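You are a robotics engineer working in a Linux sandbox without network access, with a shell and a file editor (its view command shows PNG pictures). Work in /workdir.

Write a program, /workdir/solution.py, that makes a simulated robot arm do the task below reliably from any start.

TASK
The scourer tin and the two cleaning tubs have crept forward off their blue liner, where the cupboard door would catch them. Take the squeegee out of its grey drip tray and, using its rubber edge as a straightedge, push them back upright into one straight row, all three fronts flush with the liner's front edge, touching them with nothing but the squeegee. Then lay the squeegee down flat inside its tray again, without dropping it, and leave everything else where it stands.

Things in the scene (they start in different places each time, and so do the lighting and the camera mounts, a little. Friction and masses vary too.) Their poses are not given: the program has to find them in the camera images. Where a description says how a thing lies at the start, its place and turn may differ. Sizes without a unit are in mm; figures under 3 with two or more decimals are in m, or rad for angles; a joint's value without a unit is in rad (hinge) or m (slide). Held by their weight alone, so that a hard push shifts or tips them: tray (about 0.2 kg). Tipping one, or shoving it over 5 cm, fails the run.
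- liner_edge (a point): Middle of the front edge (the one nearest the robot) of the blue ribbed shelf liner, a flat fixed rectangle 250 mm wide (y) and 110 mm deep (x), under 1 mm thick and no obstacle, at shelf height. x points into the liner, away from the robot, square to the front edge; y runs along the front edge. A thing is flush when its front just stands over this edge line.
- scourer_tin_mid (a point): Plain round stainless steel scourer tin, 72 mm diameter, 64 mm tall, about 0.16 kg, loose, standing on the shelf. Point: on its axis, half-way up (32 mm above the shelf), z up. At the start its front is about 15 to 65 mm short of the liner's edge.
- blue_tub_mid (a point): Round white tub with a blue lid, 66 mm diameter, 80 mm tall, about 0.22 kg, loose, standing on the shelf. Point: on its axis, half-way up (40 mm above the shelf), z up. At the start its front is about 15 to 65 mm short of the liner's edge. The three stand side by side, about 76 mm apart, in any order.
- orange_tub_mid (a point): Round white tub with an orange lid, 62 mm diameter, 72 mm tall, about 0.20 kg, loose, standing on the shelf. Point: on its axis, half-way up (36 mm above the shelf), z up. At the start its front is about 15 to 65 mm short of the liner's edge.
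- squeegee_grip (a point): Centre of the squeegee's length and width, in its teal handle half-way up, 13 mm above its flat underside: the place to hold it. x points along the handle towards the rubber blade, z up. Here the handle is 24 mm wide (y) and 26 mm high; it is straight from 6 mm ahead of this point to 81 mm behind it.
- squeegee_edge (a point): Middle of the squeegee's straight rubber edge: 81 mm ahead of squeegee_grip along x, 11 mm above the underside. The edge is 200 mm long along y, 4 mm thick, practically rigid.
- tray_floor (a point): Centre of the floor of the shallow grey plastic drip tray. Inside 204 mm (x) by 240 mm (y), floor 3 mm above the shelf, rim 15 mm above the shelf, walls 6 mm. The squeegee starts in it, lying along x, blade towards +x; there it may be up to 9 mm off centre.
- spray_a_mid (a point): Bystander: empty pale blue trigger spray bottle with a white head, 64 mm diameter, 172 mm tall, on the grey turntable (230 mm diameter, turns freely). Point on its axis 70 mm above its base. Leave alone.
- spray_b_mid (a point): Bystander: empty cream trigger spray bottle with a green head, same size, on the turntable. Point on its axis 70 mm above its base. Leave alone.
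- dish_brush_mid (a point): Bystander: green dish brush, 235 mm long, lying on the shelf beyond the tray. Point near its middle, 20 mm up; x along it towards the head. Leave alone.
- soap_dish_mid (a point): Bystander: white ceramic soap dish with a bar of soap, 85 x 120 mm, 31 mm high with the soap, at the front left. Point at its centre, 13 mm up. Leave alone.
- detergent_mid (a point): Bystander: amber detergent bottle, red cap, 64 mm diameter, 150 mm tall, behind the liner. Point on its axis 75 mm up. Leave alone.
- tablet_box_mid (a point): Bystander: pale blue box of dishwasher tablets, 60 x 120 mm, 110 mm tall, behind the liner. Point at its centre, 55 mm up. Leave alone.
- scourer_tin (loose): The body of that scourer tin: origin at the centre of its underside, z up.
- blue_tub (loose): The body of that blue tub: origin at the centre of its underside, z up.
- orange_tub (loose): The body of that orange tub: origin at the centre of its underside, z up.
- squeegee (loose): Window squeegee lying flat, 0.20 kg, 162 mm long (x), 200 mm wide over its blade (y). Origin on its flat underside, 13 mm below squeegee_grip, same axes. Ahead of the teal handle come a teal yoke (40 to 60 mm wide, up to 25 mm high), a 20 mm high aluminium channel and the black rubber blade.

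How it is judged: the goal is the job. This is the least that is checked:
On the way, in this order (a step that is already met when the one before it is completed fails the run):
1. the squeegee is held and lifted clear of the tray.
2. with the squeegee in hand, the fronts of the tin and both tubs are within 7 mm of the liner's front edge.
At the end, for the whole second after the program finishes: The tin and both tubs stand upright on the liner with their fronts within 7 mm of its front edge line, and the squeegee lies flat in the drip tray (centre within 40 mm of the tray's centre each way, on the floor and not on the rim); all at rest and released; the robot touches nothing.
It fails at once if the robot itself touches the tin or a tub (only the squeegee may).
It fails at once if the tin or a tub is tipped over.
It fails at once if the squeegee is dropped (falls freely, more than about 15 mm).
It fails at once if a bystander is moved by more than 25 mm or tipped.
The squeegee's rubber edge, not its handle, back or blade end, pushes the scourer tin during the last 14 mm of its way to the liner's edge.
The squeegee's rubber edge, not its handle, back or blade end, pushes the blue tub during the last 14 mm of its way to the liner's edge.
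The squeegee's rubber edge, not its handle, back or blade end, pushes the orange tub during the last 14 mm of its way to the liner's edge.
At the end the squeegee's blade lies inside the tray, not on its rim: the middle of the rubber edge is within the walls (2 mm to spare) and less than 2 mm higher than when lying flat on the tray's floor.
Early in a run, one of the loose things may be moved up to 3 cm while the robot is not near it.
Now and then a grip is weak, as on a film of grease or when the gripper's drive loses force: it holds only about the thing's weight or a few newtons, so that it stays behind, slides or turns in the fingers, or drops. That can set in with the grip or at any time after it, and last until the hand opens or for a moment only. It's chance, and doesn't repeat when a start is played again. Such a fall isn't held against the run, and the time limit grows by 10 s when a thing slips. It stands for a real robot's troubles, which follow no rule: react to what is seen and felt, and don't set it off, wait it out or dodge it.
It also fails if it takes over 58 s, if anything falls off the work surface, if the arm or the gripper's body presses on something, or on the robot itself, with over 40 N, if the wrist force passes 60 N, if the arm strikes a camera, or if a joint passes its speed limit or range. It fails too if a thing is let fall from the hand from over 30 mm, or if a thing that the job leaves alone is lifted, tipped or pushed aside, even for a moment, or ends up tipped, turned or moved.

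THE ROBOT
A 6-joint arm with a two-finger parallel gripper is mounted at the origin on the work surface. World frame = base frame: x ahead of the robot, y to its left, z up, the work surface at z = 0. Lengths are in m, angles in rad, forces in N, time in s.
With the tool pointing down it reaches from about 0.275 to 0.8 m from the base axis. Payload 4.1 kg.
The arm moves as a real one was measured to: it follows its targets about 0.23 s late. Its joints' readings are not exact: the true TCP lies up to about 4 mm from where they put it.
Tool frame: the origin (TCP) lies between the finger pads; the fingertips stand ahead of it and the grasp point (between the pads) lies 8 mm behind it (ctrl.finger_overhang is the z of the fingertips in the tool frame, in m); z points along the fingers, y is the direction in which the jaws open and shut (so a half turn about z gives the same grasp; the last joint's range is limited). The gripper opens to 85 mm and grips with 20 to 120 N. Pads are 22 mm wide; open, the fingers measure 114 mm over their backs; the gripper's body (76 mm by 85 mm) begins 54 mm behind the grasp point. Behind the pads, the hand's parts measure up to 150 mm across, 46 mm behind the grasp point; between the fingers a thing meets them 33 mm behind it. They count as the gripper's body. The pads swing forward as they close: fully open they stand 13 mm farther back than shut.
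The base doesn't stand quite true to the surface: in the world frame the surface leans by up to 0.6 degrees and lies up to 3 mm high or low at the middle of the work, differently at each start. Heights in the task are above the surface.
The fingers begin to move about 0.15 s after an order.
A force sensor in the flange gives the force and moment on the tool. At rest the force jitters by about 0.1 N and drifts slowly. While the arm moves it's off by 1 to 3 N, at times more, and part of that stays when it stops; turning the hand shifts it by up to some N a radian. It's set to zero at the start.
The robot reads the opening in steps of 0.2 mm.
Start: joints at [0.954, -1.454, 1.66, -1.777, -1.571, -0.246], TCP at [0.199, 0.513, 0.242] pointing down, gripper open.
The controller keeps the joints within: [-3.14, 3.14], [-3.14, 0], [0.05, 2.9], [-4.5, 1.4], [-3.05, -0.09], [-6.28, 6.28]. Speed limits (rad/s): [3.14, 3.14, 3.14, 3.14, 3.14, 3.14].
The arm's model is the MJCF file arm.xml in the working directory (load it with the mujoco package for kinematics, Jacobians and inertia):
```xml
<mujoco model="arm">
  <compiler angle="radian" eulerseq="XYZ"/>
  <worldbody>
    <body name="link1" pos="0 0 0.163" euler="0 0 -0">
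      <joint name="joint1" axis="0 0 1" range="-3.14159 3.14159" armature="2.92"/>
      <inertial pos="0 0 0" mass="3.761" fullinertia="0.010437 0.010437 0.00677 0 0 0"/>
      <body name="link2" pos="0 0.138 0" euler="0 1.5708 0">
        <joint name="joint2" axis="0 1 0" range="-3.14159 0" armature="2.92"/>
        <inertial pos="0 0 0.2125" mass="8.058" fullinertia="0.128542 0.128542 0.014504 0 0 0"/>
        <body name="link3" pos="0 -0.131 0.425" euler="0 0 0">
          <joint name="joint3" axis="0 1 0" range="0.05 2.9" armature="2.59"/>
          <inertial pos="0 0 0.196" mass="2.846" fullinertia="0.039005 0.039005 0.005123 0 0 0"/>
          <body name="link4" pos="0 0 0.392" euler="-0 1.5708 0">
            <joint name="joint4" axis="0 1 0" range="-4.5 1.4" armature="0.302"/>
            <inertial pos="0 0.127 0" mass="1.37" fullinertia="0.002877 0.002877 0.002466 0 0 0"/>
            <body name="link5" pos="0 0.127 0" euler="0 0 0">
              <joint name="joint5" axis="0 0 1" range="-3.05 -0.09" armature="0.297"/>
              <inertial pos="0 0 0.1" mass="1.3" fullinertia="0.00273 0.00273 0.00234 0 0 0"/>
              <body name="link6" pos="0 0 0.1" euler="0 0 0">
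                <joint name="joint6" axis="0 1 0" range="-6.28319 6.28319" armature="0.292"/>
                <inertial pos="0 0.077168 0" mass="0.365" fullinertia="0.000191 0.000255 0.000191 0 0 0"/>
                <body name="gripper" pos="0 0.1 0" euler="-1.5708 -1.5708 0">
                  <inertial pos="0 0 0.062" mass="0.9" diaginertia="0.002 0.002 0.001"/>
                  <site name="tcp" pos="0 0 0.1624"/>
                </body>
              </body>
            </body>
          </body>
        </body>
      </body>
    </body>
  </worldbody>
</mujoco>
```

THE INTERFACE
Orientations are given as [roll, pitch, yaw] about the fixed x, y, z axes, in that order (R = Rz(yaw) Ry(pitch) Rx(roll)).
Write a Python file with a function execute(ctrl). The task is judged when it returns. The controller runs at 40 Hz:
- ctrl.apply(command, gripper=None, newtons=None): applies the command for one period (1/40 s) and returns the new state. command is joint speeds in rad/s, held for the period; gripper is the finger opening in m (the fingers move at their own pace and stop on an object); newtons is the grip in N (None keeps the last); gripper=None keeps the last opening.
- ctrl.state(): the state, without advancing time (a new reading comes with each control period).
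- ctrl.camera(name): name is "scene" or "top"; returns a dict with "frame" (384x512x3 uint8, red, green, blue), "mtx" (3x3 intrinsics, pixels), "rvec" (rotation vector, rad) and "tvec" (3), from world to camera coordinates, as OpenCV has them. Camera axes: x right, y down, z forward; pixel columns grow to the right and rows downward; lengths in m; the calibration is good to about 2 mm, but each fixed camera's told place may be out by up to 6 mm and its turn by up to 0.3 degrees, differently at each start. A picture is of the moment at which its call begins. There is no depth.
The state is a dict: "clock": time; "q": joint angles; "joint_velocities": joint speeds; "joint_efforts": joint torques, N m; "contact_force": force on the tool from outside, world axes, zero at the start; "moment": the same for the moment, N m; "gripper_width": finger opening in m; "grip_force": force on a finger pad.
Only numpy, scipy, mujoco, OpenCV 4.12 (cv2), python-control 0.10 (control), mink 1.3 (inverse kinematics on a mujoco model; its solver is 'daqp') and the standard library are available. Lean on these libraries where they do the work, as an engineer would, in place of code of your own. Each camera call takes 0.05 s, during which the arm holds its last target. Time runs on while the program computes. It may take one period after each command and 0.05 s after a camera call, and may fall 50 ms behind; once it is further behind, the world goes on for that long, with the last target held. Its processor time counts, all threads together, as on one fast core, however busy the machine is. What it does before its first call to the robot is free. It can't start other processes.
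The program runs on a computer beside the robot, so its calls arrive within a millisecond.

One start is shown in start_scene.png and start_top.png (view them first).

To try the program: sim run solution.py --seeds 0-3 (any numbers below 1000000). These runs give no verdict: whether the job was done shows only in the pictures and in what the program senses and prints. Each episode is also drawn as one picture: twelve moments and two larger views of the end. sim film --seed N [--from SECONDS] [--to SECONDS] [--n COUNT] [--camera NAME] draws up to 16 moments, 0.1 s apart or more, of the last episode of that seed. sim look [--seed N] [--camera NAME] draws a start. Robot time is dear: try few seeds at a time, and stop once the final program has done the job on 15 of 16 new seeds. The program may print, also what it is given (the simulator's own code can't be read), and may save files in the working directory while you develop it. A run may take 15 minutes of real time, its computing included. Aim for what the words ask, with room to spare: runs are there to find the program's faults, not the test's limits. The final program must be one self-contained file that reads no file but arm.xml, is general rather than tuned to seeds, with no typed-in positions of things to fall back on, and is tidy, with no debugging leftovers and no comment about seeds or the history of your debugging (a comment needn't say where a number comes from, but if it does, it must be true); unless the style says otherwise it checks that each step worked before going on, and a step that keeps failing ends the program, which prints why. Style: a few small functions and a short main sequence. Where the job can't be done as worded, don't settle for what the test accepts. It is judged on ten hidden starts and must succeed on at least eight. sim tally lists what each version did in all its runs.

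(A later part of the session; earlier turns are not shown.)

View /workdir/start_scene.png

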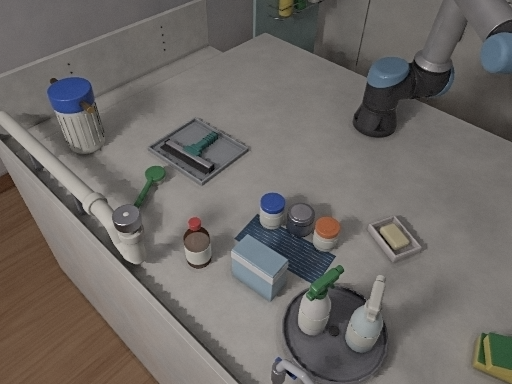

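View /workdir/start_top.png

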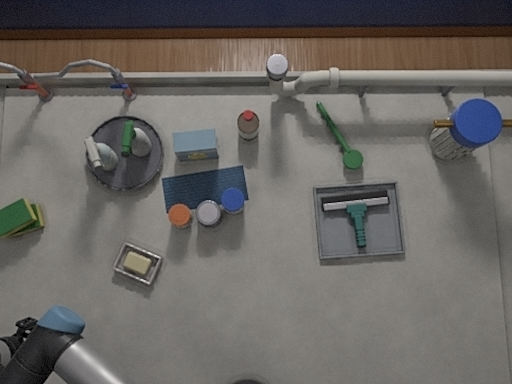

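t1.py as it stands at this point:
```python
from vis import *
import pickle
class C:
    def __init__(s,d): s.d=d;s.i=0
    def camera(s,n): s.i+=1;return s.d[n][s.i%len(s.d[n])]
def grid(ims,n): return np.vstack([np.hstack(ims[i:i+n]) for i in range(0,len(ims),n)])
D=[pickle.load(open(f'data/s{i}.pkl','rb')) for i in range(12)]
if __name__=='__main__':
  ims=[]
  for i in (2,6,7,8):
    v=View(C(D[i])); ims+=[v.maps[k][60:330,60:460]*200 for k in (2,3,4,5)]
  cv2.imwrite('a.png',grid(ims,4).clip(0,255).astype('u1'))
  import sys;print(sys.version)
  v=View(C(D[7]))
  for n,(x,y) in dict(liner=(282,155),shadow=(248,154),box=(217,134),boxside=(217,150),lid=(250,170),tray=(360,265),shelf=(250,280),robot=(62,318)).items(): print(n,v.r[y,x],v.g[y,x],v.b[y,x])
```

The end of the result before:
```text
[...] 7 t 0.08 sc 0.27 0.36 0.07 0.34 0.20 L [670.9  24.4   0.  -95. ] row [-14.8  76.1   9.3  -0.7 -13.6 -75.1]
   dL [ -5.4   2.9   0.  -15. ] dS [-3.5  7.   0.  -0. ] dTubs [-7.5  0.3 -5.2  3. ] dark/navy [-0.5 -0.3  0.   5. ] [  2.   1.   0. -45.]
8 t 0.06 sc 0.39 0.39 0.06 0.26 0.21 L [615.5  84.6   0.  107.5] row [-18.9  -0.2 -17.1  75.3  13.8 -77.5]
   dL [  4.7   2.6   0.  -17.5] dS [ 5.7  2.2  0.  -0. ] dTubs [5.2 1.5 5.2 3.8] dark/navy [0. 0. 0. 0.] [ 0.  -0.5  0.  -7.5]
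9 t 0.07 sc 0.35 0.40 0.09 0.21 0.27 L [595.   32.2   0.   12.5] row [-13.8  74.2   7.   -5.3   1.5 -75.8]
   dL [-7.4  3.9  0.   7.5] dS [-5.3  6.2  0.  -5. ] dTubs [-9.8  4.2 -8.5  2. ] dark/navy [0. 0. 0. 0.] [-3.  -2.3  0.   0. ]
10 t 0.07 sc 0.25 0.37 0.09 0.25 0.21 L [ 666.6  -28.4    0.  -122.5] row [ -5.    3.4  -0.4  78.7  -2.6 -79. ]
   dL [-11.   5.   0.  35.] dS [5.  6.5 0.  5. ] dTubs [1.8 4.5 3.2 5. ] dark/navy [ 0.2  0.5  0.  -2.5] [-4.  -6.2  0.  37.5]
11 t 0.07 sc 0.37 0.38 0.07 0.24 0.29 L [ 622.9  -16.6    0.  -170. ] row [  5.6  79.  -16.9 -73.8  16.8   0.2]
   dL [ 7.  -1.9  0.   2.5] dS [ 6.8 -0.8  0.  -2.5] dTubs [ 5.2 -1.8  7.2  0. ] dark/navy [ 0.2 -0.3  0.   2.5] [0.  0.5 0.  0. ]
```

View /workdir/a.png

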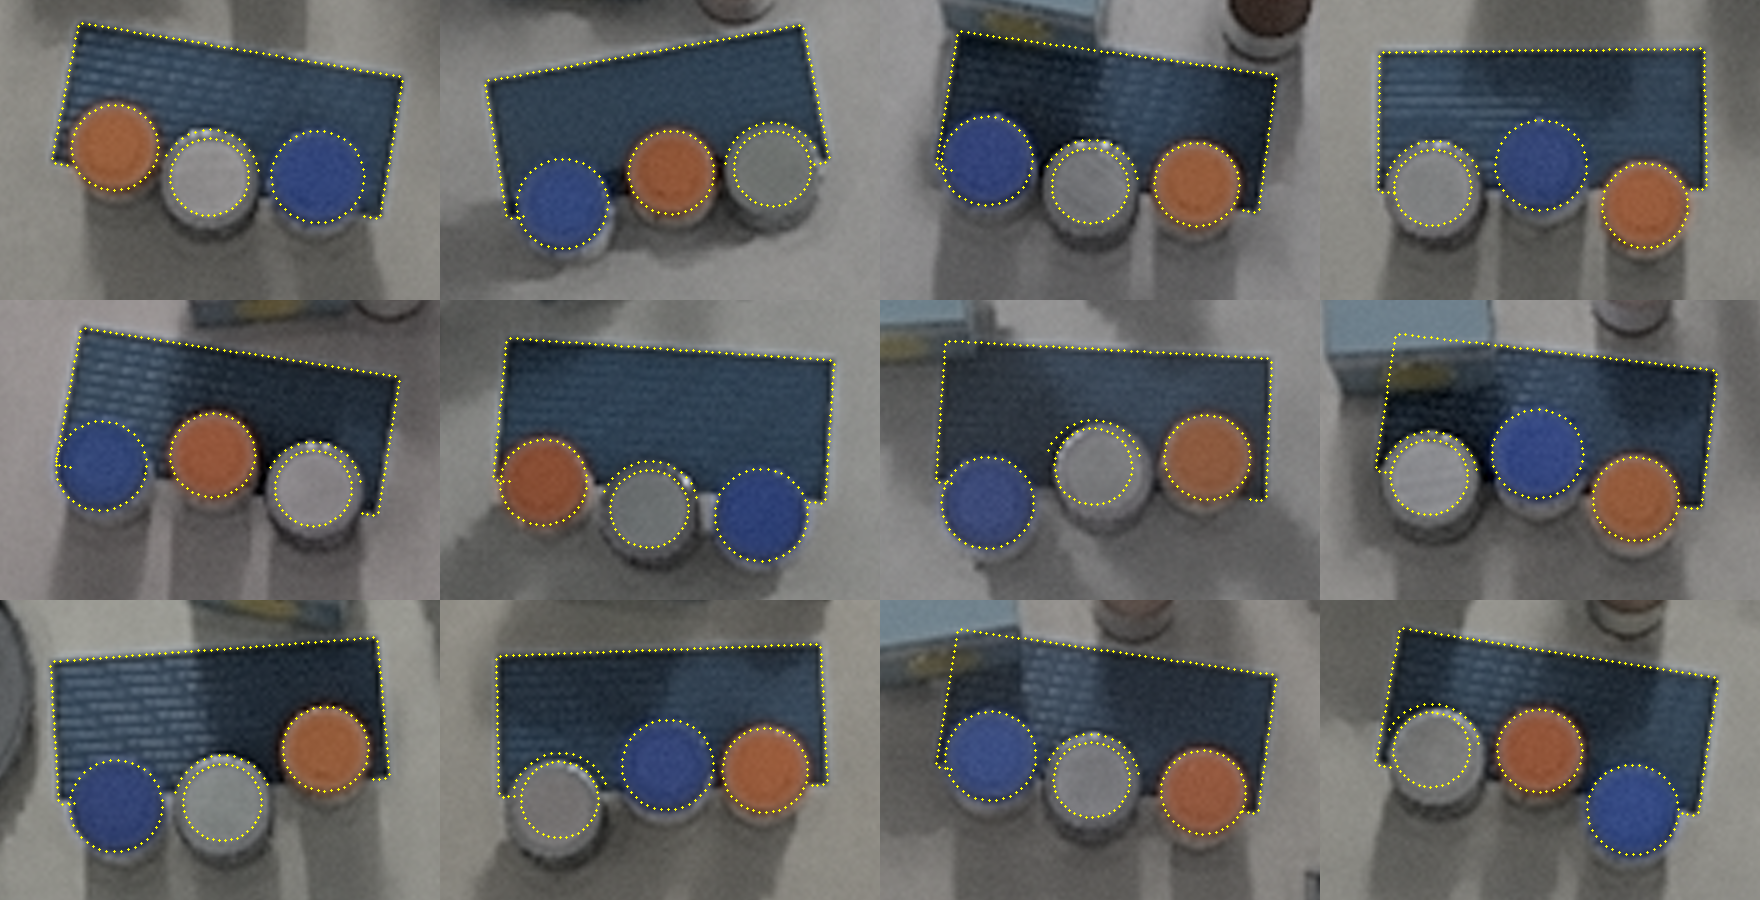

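```bash
cd /workdir; cat > mot.py <<'E'

class Arm:
    def __init__(self, ctrl):
        self.ik = mink.Configuration(mujoco.MjModel.from_xml_path("arm.xml"))
        self.task = mink.FrameTask("tcp", "site", 1.0, 1.0)
        self.ctrl, self.state = ctrl, ctrl.state()
        self.ik.update(self.state["q"])
        tcp = self.ik.get_transform_frame_to_world("tcp", "site")
        self.pose = np.append(tcp.translation(), tcp.rotation().compute_yaw_radians())

    def step(self, pose):
        rotation = mink.SO3.from_rpy_radians(np.pi, 0, pose[3])
        self.task.set_target(mink.SE3.from_rotation_and_translation(rotation, pose[:3]))
        speeds = np.clip(mink.solve_ik(self.ik, [self.task], DT, "daqp", 1e-6), -2.5, 2.5)
        self.ik.integrate_inplace(speeds, DT)
        self.pose, self.state = pose, self.ctrl.apply(speeds)

    def wait(self, seconds):
        for _ in range(round(seconds / DT)):
            self.step(self.pose)

    def move(self, goal, speed=0.3):
        start, change = self.pose, goal - self.pose
        length = max(np.linalg.norm(change[:3]), 0.3 * abs(change[3]))
        seconds = max(length / speed, 2 * np.sqrt(length), 0.2)
        for s in np.linspace(0, 1, round(seconds / DT) + 1)[1:]:
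            self.step(start + change * s ** 3 * (10 - 15 * s + 6 * s * s))

    def fingers(self, opening):
        self.ctrl.apply(np.zeros(6), opening, 80)
        self.wait(0.8)

    def touch(self, depth):
        f=self.state["contact_force"][2]
        for _ in range(round(depth/0.008/DT)):
            self.step(self.pose-[0,0,0.008*DT,0])
            if self.state["contact_force"][2]-f>4: break
        print('touch',self.state['clock'],self.pose)
        self.step(self.pose+[0,0,.002,0]);self.wait(.4)

def execute(ctrl):
    np.set_printoptions(precision=4,suppress=True)
    arm=Arm(ctrl);print(arm.pose)
    v,w=View(ctrl),View(ctrl,'scene')
    L,_=find_liner(v);S,_=find_squeegee(v,.003);T,_=v.fit(TRAY,S*[1,1,0,1],.024,.2)
    d=(w.fit(SQUEEGEE,S,.028)[0]-S)
    def look(n,exp):
        arm.wait(.4);v,w=View(ctrl),View(ctrl,'scene')
        a,sa=v.fit(SQUEEGEE,exp,.016,.08);b,sb=w.fit(SQUEEGEE,exp+d,.016,.08)
        print(n,round(arm.state['clock'],2),a-exp,round(sa,2),b-exp-d,round(sb,2),arm.state['gripper_width'],arm.state['grip_force'])
        return a,v
    G=compose(S+.4*d,[-.016,0,.017,0]);up=np.array([0,0,1.,0])
    ctrl.apply(np.zeros(6),.065)
    arm.move(G+.08*up,.45);look('hover',S)
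    arm.move(G,.1);arm.wait(.2);arm.fingers(0);a,_=look('closed',S)
    hand=relative(a,G)
    arm.move(G+.05*up);look('lift',a+.05*up)
    st=compose(L,[-.17,0,.053,0]);via=compose(L,[-.17,relative(L,a)[1],.053,0])
    arm.move(compose(via,hand));look('via',via);arm.move(compose(st,hand));look('stage',st)
    st[2]=.012;arm.move(compose(st,hand));arm.wait(.3);arm.touch(.022);arm.move(arm.pose+.005*up);st[2]=.005
    a,v=look('low',st);hand=relative(a,arm.pose)
    def row(v): print('  row',np.array([relative(L,p)[:2] for p in [find_row(v,L)[0],*find_tubs(v)]]).T-[RADII,RADII*0])
    row(v)
    for x in (-.01,-.04,0,-.04,-.08):
        p=compose(L,[x-.081,0,.005,0]);arm.move(compose(p,hand),.04);a,v=look('push%g'%x,p);row(v)
    st[2]=.053;arm.move(compose(st,hand));arm.move(compose(via,hand));arm.move(compose(T+.053*up,hand));look('over',T+.053*up)
    arm.move(compose(T+.025*up,hand));a,_=look('over2',T+.025*up);hand=relative(a,arm.pose)
    arm.move(compose(T+.012*up,hand));arm.wait(.3);arm.touch(.02);arm.fingers(.065);arm.move(arm.pose+.12*up);a,v=look('end',T+.003*up);row(v)
E
cat > logwrap.py <<'E'


import pickle as _pk
_execute = execute
class _Log:
    def __init__(s,c): s.c=c;s.st=[];s.im=[];s.finger_overhang=c.finger_overhang
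    def state(s): return s.c.state()
    def apply(s,*a,**k):
        r=s.c.apply(*a,**k);s.st.append(dict(r,cmd=np.array(a[0])));return r
    def camera(s,n):
        t=s.c.state()['clock'];r=s.c.camera(n);s.im.append((t,n,r));return r
def execute(ctrl):
    l=_Log(ctrl)
    try: _execute(l)
    finally:
        fn='data/run_%d.pkl'%int(abs([r for t,n,r in l.im if n=='top'][0]['tvec']).sum()*1e7)
        _pk.dump((l.st,l.im),open(fn,'wb'));print(fn)
E
cat vis.py mot.py logwrap.py > dev.py; time sim run dev.py --seeds 0-2; ls pics
```

```text
seed 0: ran (32.35 s, 0.05 s of it while the program computed)
  peaks (forces smoothed over 0.04 s; joint_speed as a share of its limit): {'wrist_N': 26.17, 'joint_speed': 0.77}
  printed:
    [0.1993 0.5126 0.2423 1.2   ]
    hover 2.9 [ 0.0002  0.0007  0.     -0.0025] 0.26 [0.     0.0002 0.     0.005 ] 0.24 0.06496 0.0
    closed 5.33 [ 0.001   0.0017  0.     -0.0075] 0.25 [0.0005 0.0008 0.     0.    ] 0.23 0.022176 78.19175362586975
    lift 6.38 [-0.0005  0.0003  0.     -0.005 ] 0.19 [0.0002 0.001  0.     0.    ] 0.22 0.022176 78.62103223800659
    via 7.65 [ 0.001  -0.0003  0.      0.    ] 0.32 [ 0.     -0.0005  0.      0.0025] 0.21 0.022176 78.63969683647156
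    stage 9.88 [ 0.0023 -0.0035  0.      0.005 ] 0.26 [-0.0003 -0.0028  0.      0.    ] 0.31 0.022176 78.64386677742004
    touch 12.2 [ 0.4083  0.0499  0.0176 -0.175 ]
    low 13.22 [ 0.0023 -0.0025  0.      0.0025] 0.33 [-0.002  -0.0043  0.      0.005 ] 0.24 0.022176 78.65073680877686
      row [[-0.0366 -0.0222 -0.023 ]
     [ 0.0019 -0.0746  0.0725]]
    push-0.01 15.72 [-0.0005  0.      0.     -0.0025] 0.25 [-0.0045  0.0003  0.     -0.015 ] 0.13 0.022176 78.70897650718689
      row [[-0.0103 -0.0104 -0.0108]
     [ 0.0012 -0.0751  0.0736]]
    push-0.04 17.07 [0.     0.     0.     0.0025] 0.35 [-0.004  -0.0005  0.     -0.005 ] 0.23 0.022176 78.66131901741028
      row [[-0.0103 -0.0105 -0.011 ]
     [ 0.0012 -0.0753  0.0738]]
    push0 18.68 [-0.0002  0.      0.      0.    ] 0.22 [-0.0043 -0.0005  0.     -0.005 ] 0.13 0.022176 78.7341570854187
      row [[-0.0001 -0.001  -0.0014]
     [ 0.0013 -0.0761  0.0734]]
    push-0.04 20.27 [0.0002 0.     0.     0.    ] 0.35 [-0.0037 -0.0005  0.     -0.0075] 0.24 0.022176 78.66299629211426
      row [[-0.0001 -0.0011 -0.0013]
     [ 0.0013 -0.0757  0.0734]]
    push-0.08 21.88 [0. 0. 0. 0.] 0.34 [-0.0043 -0.0015  0.      0.0025] 0.27 0.022176 78.66228461265564
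      row [[-0.0001 -0.0012 -0.0012]
     [ 0.0013 -0.0755  0.0733]]
    over 25.25 [ 0.0122  0.0115  0.     -0.005 ] 0.17 [-0.004   0.0013  0.     -0.01  ] 0.22 0.022176 78.65788221359253
    over2 26.18 [-0.0025  0.0022  0.     -0.01  ] 0.2 [-0.004   0.0008  0.     -0.005 ] 0.24 0.022176 78.65275025367737
    touch 28.5 [ 0.4407 -0.4556  0.0188 -0.2765]
    end 30.85 [0.     0.0015 0.     0.0025] 0.23 [0.     0.     0.     0.0075] 0.23 0.06496 0.0
      row [[-0.0001 -0.0011 -0.0013]
     [ 0.0013 -0.0762  0.0734]]
    data/run_19718361.pkl
seed 1: ran (31.57 s, 0.05 s of it while the program computed)
  peaks (forces smoothed over 0.04 s; joint_speed as a share of its limit): {'wrist_N': 27.17, 'joint_speed': 0.77}
  printed:
    [0.1993 0.5126 0.2423 1.2   ]
    hover 2.73 [ 0.0002  0.0017  0.     -0.005 ] 0.25 [ 0.0002  0.0002  0.     -0.005 ] 0.27 0.06496 0.0
    closed 5.15 [ 0.002   0.0107  0.     -0.01  ] 0.28 [ 0.0025  0.0105  0.     -0.015 ] 0.25 0.0224 77.96749234199524
    lift 6.2 [-0.0003  0.0005  0.      0.    ] 0.26 [ 0.0015  0.0037  0.     -0.015 ] 0.25 0.022176 78.55023980140686
    via 7.53 [0.0012 0.0017 0.     0.    ] 0.29 [ 0.002   0.0045  0.     -0.005 ] 0.23 0.022176 78.56232762336731
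    stage 9.38 [ 0.0018 -0.0005  0.     -0.005 ] 0.27 [ 0.0007 -0.0023  0.      0.005 ] 0.25 0.022176 78.53872418403625
    touch 12.075 [0.4683 0.0089 0.0146 0.1725]
    low 13.1 [ 0.0038 -0.011   0.     -0.0025] 0.24 [ 0.0005 -0.001   0.     -0.0025] 0.2 0.022176 78.52667212486267
      row [[-0.0469 -0.0437 -0.0316]
     [-0.0775  0.0775 -0.0042]]
    push-0.01 15.65 [-0.0015  0.0117  0.      0.0025] 0.15 [-0.0055  0.0083  0.      0.0075] 0.1 0.022176 78.57110738754272
      row [[-0.0151 -0.0099 -0.0101]
     [-0.0706  0.0782 -0.0029]]
    push-0.04 17.0 [-0.0018  0.0118  0.      0.    ] 0.26 [-0.004   0.0093  0.      0.0075] 0.19 0.022176 78.5531759262085
      row [[-0.0116 -0.0096 -0.0099]
     [-0.0696  0.0783 -0.003 ]]
    push0 18.6 [-0.0015  0.0115  0.      0.    ] 0.14 [-0.0058  0.0087  0.      0.0025] 0.1 0.022176 78.622727394104
      row [[ 0.0005  0.0004 -0.0005]
     [-0.0744  0.0791 -0.0042]]
    push-0.04 20.2 [-0.002   0.012   0.     -0.0025] 0.26 [-0.004   0.0088  0.      0.01  ] 0.22 0.022176 78.57898592948914
      row [[ 0.0007  0.0003 -0.0001]
     [-0.0744  0.0791 -0.0046]]
    push-0.08 21.8 [-0.0017  0.012   0.     -0.0025] 0.28 [-0.0035  0.0095  0.      0.005 ] 0.21 0.022176 78.57641100883484
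      row [[ 0.0007  0.0003 -0.0003]
     [-0.0744  0.0791 -0.0046]]
    over 24.82 [0.0003 0.0105 0.     0.005 ] 0.26 [ 0.002   0.0153  0.     -0.0075] 0.24 0.022176 78.49340200424194
    over2 25.75 [0.     0.0122 0.     0.005 ] 0.28 [0.0013 0.014  0.     0.005 ] 0.26 0.022176 78.49960327148438
    touch 27.725 [ 0.3977 -0.3953  0.019  -0.1763]
    end 30.07 [ 0.0003  0.0008  0.     -0.005 ] 0.28 [ 0.     -0.001   0.     -0.0025] 0.28 0.06496 0.0
      row [[ 0.0007 -0.     -0.0003]
     [-0.0744  0.0788 -0.0045]]
    data/run_19833794.pkl
seed 2: ran (31.56 s, 0.11 s of it while the program computed)
  peaks (forces smoothed over 0.04 s; joint_speed as a share of its limit): {'wrist_N': 22.72, 'joint_speed': 0.7}
  printed:
    [0.1993 0.5126 0.2423 1.2   ]
    hover 2.77 [ 0.      0.0007  0.     -0.0025] 0.16 [ 0.     -0.0005  0.      0.0025] 0.24 0.06496 0.0
    closed 5.2 [ 0.0022  0.0105  0.     -0.0125] 0.16 [0.0015 0.009  0.     0.    ] 0.24 0.021952 78.11041474342346
    lift 6.25 [0.013  0.0175 0.     0.04  ] 0.14 [-0.0005  0.002   0.      0.0075] 0.27 0.021952 78.47829580307007
    via 7.4 [ 0.0005 -0.0003  0.      0.    ] 0.21 [0.0012 0.001  0.     0.005 ] 0.24 0.021952 78.50591540336609
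    stage 9.38 [ 0.0005 -0.0037  0.      0.015 ] 0.16 [-0.001  -0.0092  0.      0.005 ] 0.29 0.021952 78.51251006126404
    touch 11.65 [ 0.4718  0.0487  0.018  -0.11  ]
    low 12.68 [ 0.001 -0.003  0.     0.01 ] 0.24 [-0.0028 -0.0107  0.      0.01  ] 0.26 0.021952 78.49156379699707
      row [[-0.0464 -0.0376 -0.0304]
     [ 0.0027  0.0794 -0.0746]]
    push-0.01 15.22 [-0.001   0.0005  0.     -0.0025] 0.15 [-0.0058 -0.0073  0.     -0.0125] 0.1 0.021952 78.62601041793823
      row [[-0.0101 -0.011  -0.0117]
     [ 0.0002  0.0796 -0.0726]]
    push-0.04 16.57 [ 0.      0.0005  0.     -0.0025] 0.18 [-0.0045 -0.0072  0.     -0.0075] 0.23 0.021952 78.5215437412262
      row [[-0.0098 -0.0112 -0.0117]
     [ 0.0002  0.0799 -0.0726]]
    push0 18.18 [-0.0008  0.0005  0.      0.0025] 0.14 [-0.0058 -0.007   0.     -0.01  ] 0.09 0.021952 78.64742517471313
      row [[-0.     -0.0015 -0.001 ]
     [ 0.0004  0.0794 -0.0733]]
    push-0.04 19.77 [0.0002 0.0008 0.     0.    ] 0.21 [-0.0042 -0.0075  0.     -0.0025] 0.25 0.021952 78.5352623462677
      row [[ 0.0005 -0.0017 -0.0008]
     [ 0.0005  0.0793 -0.073 ]]
    push-0.08 21.38 [0.0002 0.0005 0.     0.0025] 0.22 [-0.0042 -0.0075  0.     -0.005 ] 0.3 0.021952 78.53352427482605
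      row [[ 0.0002 -0.0009 -0.0009]
     [ 0.0004  0.0797 -0.073 ]]
    over 24.35 [0.0138 0.0195 0.     0.0025] 0.15 [-0.004   0.0012  0.      0.0025] 0.25 0.021952 78.5095489025116
    over2 25.27 [-0.0005  0.0022  0.     -0.01  ] 0.13 [-0.0038  0.001   0.     -0.005 ] 0.27 0.021952 78.5093629360199
    touch 27.65 [ 0.4893 -0.3884  0.0188 -0.151 ]
    end 30.0 [-0.0008  0.001   0.      0.0025] 0.19 [-0.0018 -0.001   0.      0.0175] 0.25 0.06496 0.0
      row [[ 0.0005 -0.0014 -0.0009]
     [ 0.0005  0.0794 -0.073 ]]
    data/run_20075809.pkl
seed 0 drawn, picture: /workdir/pics/film_15_0.png
seed 1 drawn, picture: /workdir/pics/film_15_1.png
seed 2 drawn, picture: /workdir/pics/film_15_2.png
3 run
film_15_0.png
film_15_1.png
film_15_2.png

real	0m37.132s
user	0m0.029s
sys	0m0.005s
```

View /workdir/pics/film_15_1.png

```bash
cd /workdir; cat > t4.py <<'E'
from t1 import *
np.set_printoptions(precision=3,suppress=True,linewidth=200)
ims=[]
for n,ts in ((19833794,(2.8,6.2,13.1,18.6)),(20075809,(2.8,6.3,12.7,21.4))):
    st,im=pickle.load(open(f'data/run_{n}.pkl','rb'))
    for cam in ('top','scene'):
        for k,t in enumerate(ts):
            f=min([i for i in im if i[1]==cam],key=lambda i:abs(i[0]-t))[2]['frame']
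            x,y={'top':((320,180),(170,140)),'scene':((120,60),(180,140))}[cam][k>1]
            ims.append(cv2.resize(f[y:y+120,x:x+150],None,fx=3,fy=3,interpolation=cv2.INTER_CUBIC))
cv2.imwrite('a.png',grid(ims,4)[...,::-1])
for i,s in enumerate(st):
    if i%16==0 or 11.8<s['clock']<12.5 and i%2==0: print('%.2f'%s['clock'],s['contact_force'],s['moment'],'%.4f %.1f'%(s['gripper_width'],s['grip_force']))
q=np.array([s['q'] for s in st]);c=q[0]+np.cumsum([s['cmd'] for s in st],0)/40;print((q[-1]-c[-1])*1e3)
E
python t4.py
```

View /workdir/a.png

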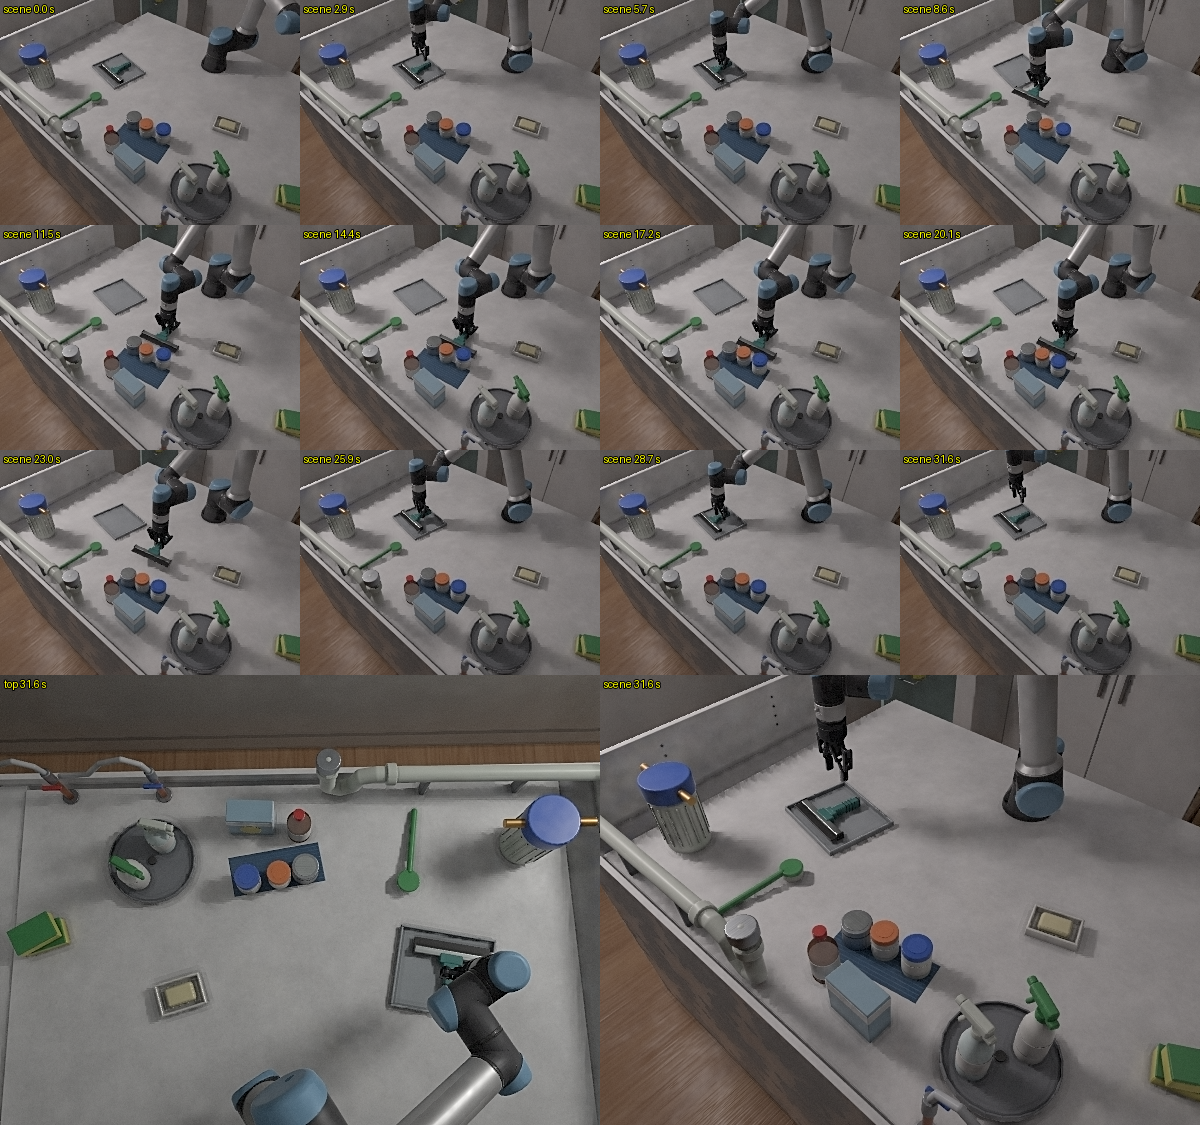

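```text
0.28 [-0.329  0.141  0.228] [ 0.002  0.002 -0.001] 0.0853 0.0
0.68 [-0.451  1.649 -0.618] [0.119 0.042 0.004] 0.0650 0.0
1.07 [-0.954 -0.028  0.945] [ 0.172  0.039 -0.005] 0.0650 0.0
1.48 [-0.155 -0.443 -2.704] [ 0.035 -0.013 -0.023] 0.0650 0.0
1.88 [-1.691 -2.97   1.298] [-0.123 -0.066 -0.028] 0.0650 0.0
2.27 [-1.536 -2.497 -0.368] [-0.173 -0.072 -0.038] 0.0650 0.0
2.67 [-3.005 -1.339  0.034] [-0.031 -0.03  -0.03 ] 0.0650 0.0
3.27 [-2.592 -1.477  0.412] [ 0.002 -0.023 -0.031] 0.0650 0.0
3.67 [-2.857 -2.49   0.269] [ 0.002 -0.036 -0.026] 0.0650 0.0
4.08 [-1.711 -1.738  0.269] [-0.009 -0.016 -0.028] 0.0650 0.0
4.47 [-3.033 -0.699  6.613] [ 0.157  0.16  -0.063] 0.0220 78.1
4.88 [-2.968 -0.924  6.986] [ 0.208  0.225 -0.06 ] 0.0220 78.1
5.47 [-2.821 -0.716  6.995] [ 0.182  0.222 -0.055] 0.0220 78.1
5.88 [-2.389 -2.153 -1.379] [ 0.017  0.023 -0.038] 0.0220 78.5
6.47 [-2.309 -1.718 -2.592] [ 0.033  0.04  -0.032] 0.0220 78.5
6.88 [-1.036 -1.775 -0.404] [-0.001 -0.019 -0.029] 0.0220 78.5
7.28 [-2.502 -1.975 -1.027] [ 0.009  0.089 -0.032] 0.0220 78.5
7.88 [-2.782 -2.903 -2.191] [-0.101  0.071 -0.032] 0.0220 78.5
8.28 [-3.01  -3.106 -1.827] [-0.19   0.068 -0.03 ] 0.0220 78.5
8.68 [-1.779  0.18  -1.801] [ 0.163  0.001 -0.031] 0.0220 78.5
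9.07 [-2.862 -0.689 -1.824] [ 0.155  0.031 -0.025] 0.0220 78.5
9.68 [-2.927 -1.532 -1.444] [ 0.011  0.035 -0.037] 0.0220 78.5
10.07 [-2.328 -1.807 -2.81 ] [ 0.019  0.052 -0.03 ] 0.0220 78.5
10.47 [-2.489 -1.665 -2.353] [ 0.027  0.04  -0.043] 0.0220 78.5
10.88 [-2.66  -1.786 -1.835] [ 0.019  0.041 -0.03 ] 0.0220 78.5
11.28 [-2.507 -1.026 -0.761] [-0.002  0.041 -0.021] 0.0220 78.5
11.68 [-12.318  -1.189  18.239] [ 0.39   2.446 -0.009] 0.0220 80.8
11.82 [-5.901 -1.759  7.487] [ 0.208  0.905 -0.014] 0.0220 79.7
11.88 [-3.318 -1.644  3.125] [0.155 0.313 0.008] 0.0220 79.1
11.93 [-2.303 -1.822  1.008] [ 0.15  -0.022 -0.012] 0.0220 78.8
11.97 [-1.631 -1.421  0.286] [ 0.185 -0.099 -0.027] 0.0220 78.7
12.03 [-1.812 -1.425 -0.103] [ 0.192 -0.125 -0.039] 0.0220 78.7
12.07 [-1.845 -1.588 -0.417] [ 0.18  -0.12  -0.036] 0.0220 78.7
12.12 [-1.753 -1.585 -0.231] [ 0.16  -0.11  -0.039] 0.0220 78.6
12.18 [-1.691 -1.227 -0.529] [ 0.138 -0.109 -0.044] 0.0220 78.6
12.22 [-1.611 -1.805 -1.552] [ 0.077 -0.045 -0.04 ] 0.0220 78.5
12.28 [-2.151 -1.982 -1.932] [ 0.011  0.057 -0.022] 0.0220 78.5
12.32 [-2.116 -1.743 -1.976] [ 0.021  0.041 -0.028] 0.0220 78.5
12.38 [-2.121 -1.207 -1.917] [ 0.021  0.046 -0.021] 0.0220 78.5
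12.43 [-2.195 -1.196 -2.171] [ 0.025  0.036 -0.033] 0.0220 78.5
12.47 [-2.517 -1.662 -2.08 ] [ 0.011  0.041 -0.029] 0.0220 78.5
13.07 [-2.342 -2.057 -1.794] [ 0.024  0.039 -0.027] 0.0220 78.5
13.47 [-2.789 -1.393 -2.227] [ 0.02   0.059 -0.043] 0.0220 78.5
13.88 [-3.062 -1.158 -2.363] [ 0.019  0.042 -0.032] 0.0220 78.5
14.28 [-4.428 -1.389 -2.359] [0.075 0.308 0.026] 0.0220 78.6
14.68 [-4.344 -0.974 -1.325] [ 0.07   0.422 -0.012] 0.0220 78.6
15.07 [-4.976 -0.77  -0.877] [ 0.065  0.442 -0.018] 0.0220 78.6
15.68 [-2.255 -0.835 -1.876] [ 0.004  0.002 -0.039] 0.0220 78.5
16.07 [-2.384 -1.11  -1.944] [ 0.018  0.071 -0.03 ] 0.0220 78.5
16.48 [-1.54  -1.39  -2.405] [ 0.017  0.059 -0.024] 0.0220 78.5
17.07 [-1.998 -1.463 -2.053] [ 0.015  0.07  -0.025] 0.0220 78.5
17.48 [-2.649 -2.155 -2.985] [ 0.027  0.034 -0.028] 0.0220 78.5
17.88 [-4.545 -1.174 -1.246] [ 0.055  0.41  -0.014] 0.0220 78.6
18.48 [-4.705 -0.756 -0.997] [ 0.04   0.469 -0.029] 0.0220 78.6
18.88 [-1.871 -1.3   -2.433] [ 0.014  0.004 -0.025] 0.0220 78.5
19.27 [-2.213 -2.039 -2.064] [ 0.029  0.075 -0.026] 0.0220 78.5
19.68 [-2.621 -1.415 -2.172] [ 0.019  0.034 -0.026] 0.0220 78.5
20.27 [-1.922 -1.272 -2.293] [ 0.015  0.005 -0.03 ] 0.0220 78.5
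20.68 [-2.005 -0.816 -2.067] [ 0.015  0.031 -0.031] 0.0220 78.5
21.07 [-1.794 -0.572 -2.024] [ 0.015  0.065 -0.023] 0.0220 78.5
21.68 [-1.929 -1.286 -2.175] [ 0.02   0.037 -0.029] 0.0220 78.5
22.07 [-1.609 -1.623 -1.098] [ 0.015  0.049 -0.015] 0.0220 78.5
22.48 [-2.435  0.62  -1.774] [ 0.24   0.026 -0.026] 0.0220 78.5
22.88 [-3.084  0.018 -2.016] [ 0.071  0.03  -0.023] 0.0220 78.5
23.27 [-2.542 -2.54  -2.532] [-0.228  0.082 -0.044] 0.0220 78.5
23.68 [-3.556 -0.422 -1.413] [ 0.018  0.217 -0.035] 0.0220 78.5
24.07 [-1.725 -2.033 -1.834] [-0.051 -0.069 -0.037] 0.0220 78.5
24.68 [-2.684 -1.837 -1.384] [ 0.017  0.042 -0.031] 0.0220 78.5
25.07 [-2.553 -1.268 -2.388] [ 0.015  0.049 -0.034] 0.0220 78.5
25.68 [-2.415 -1.512 -0.942] [ 0.034  0.034 -0.024] 0.0220 78.5
26.07 [-2.258 -1.668 -1.497] [ 0.008  0.04  -0.027] 0.0220 78.5
26.48 [-2.292 -1.808 -1.965] [ 0.012  0.035 -0.032] 0.0220 78.5
26.88 [-2.944 -2.125 -1.309] [ 0.004  0.038 -0.026] 0.0220 78.5
27.27 [-2.763 -1.677 -1.686] [-0.006  0.041 -0.037] 0.0220 78.5
27.68 [-3.88  -0.087  7.36 ] [ 0.48   0.421 -0.025] 0.0220 79.6
28.07 [-2.152 -1.166 -0.786] [-0.06  -0.036 -0.034] 0.0220 78.6
28.48 [-2.086 -1.375  0.401] [-0.005 -0.017 -0.031] 0.0576 0.0
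28.88 [-2.221 -1.249  0.155] [-0.005 -0.021 -0.031] 0.0650 0.0
29.27 [-2.62  -2.162 -2.385] [ 0.013 -0.031 -0.051] 0.0650 0.0
29.68 [-3.143 -1.559  1.134] [ 0.011 -0.02  -0.03 ] 0.0650 0.0
[ 0.004  1.052  1.369 -2.66  -0.006 -0.014]
```

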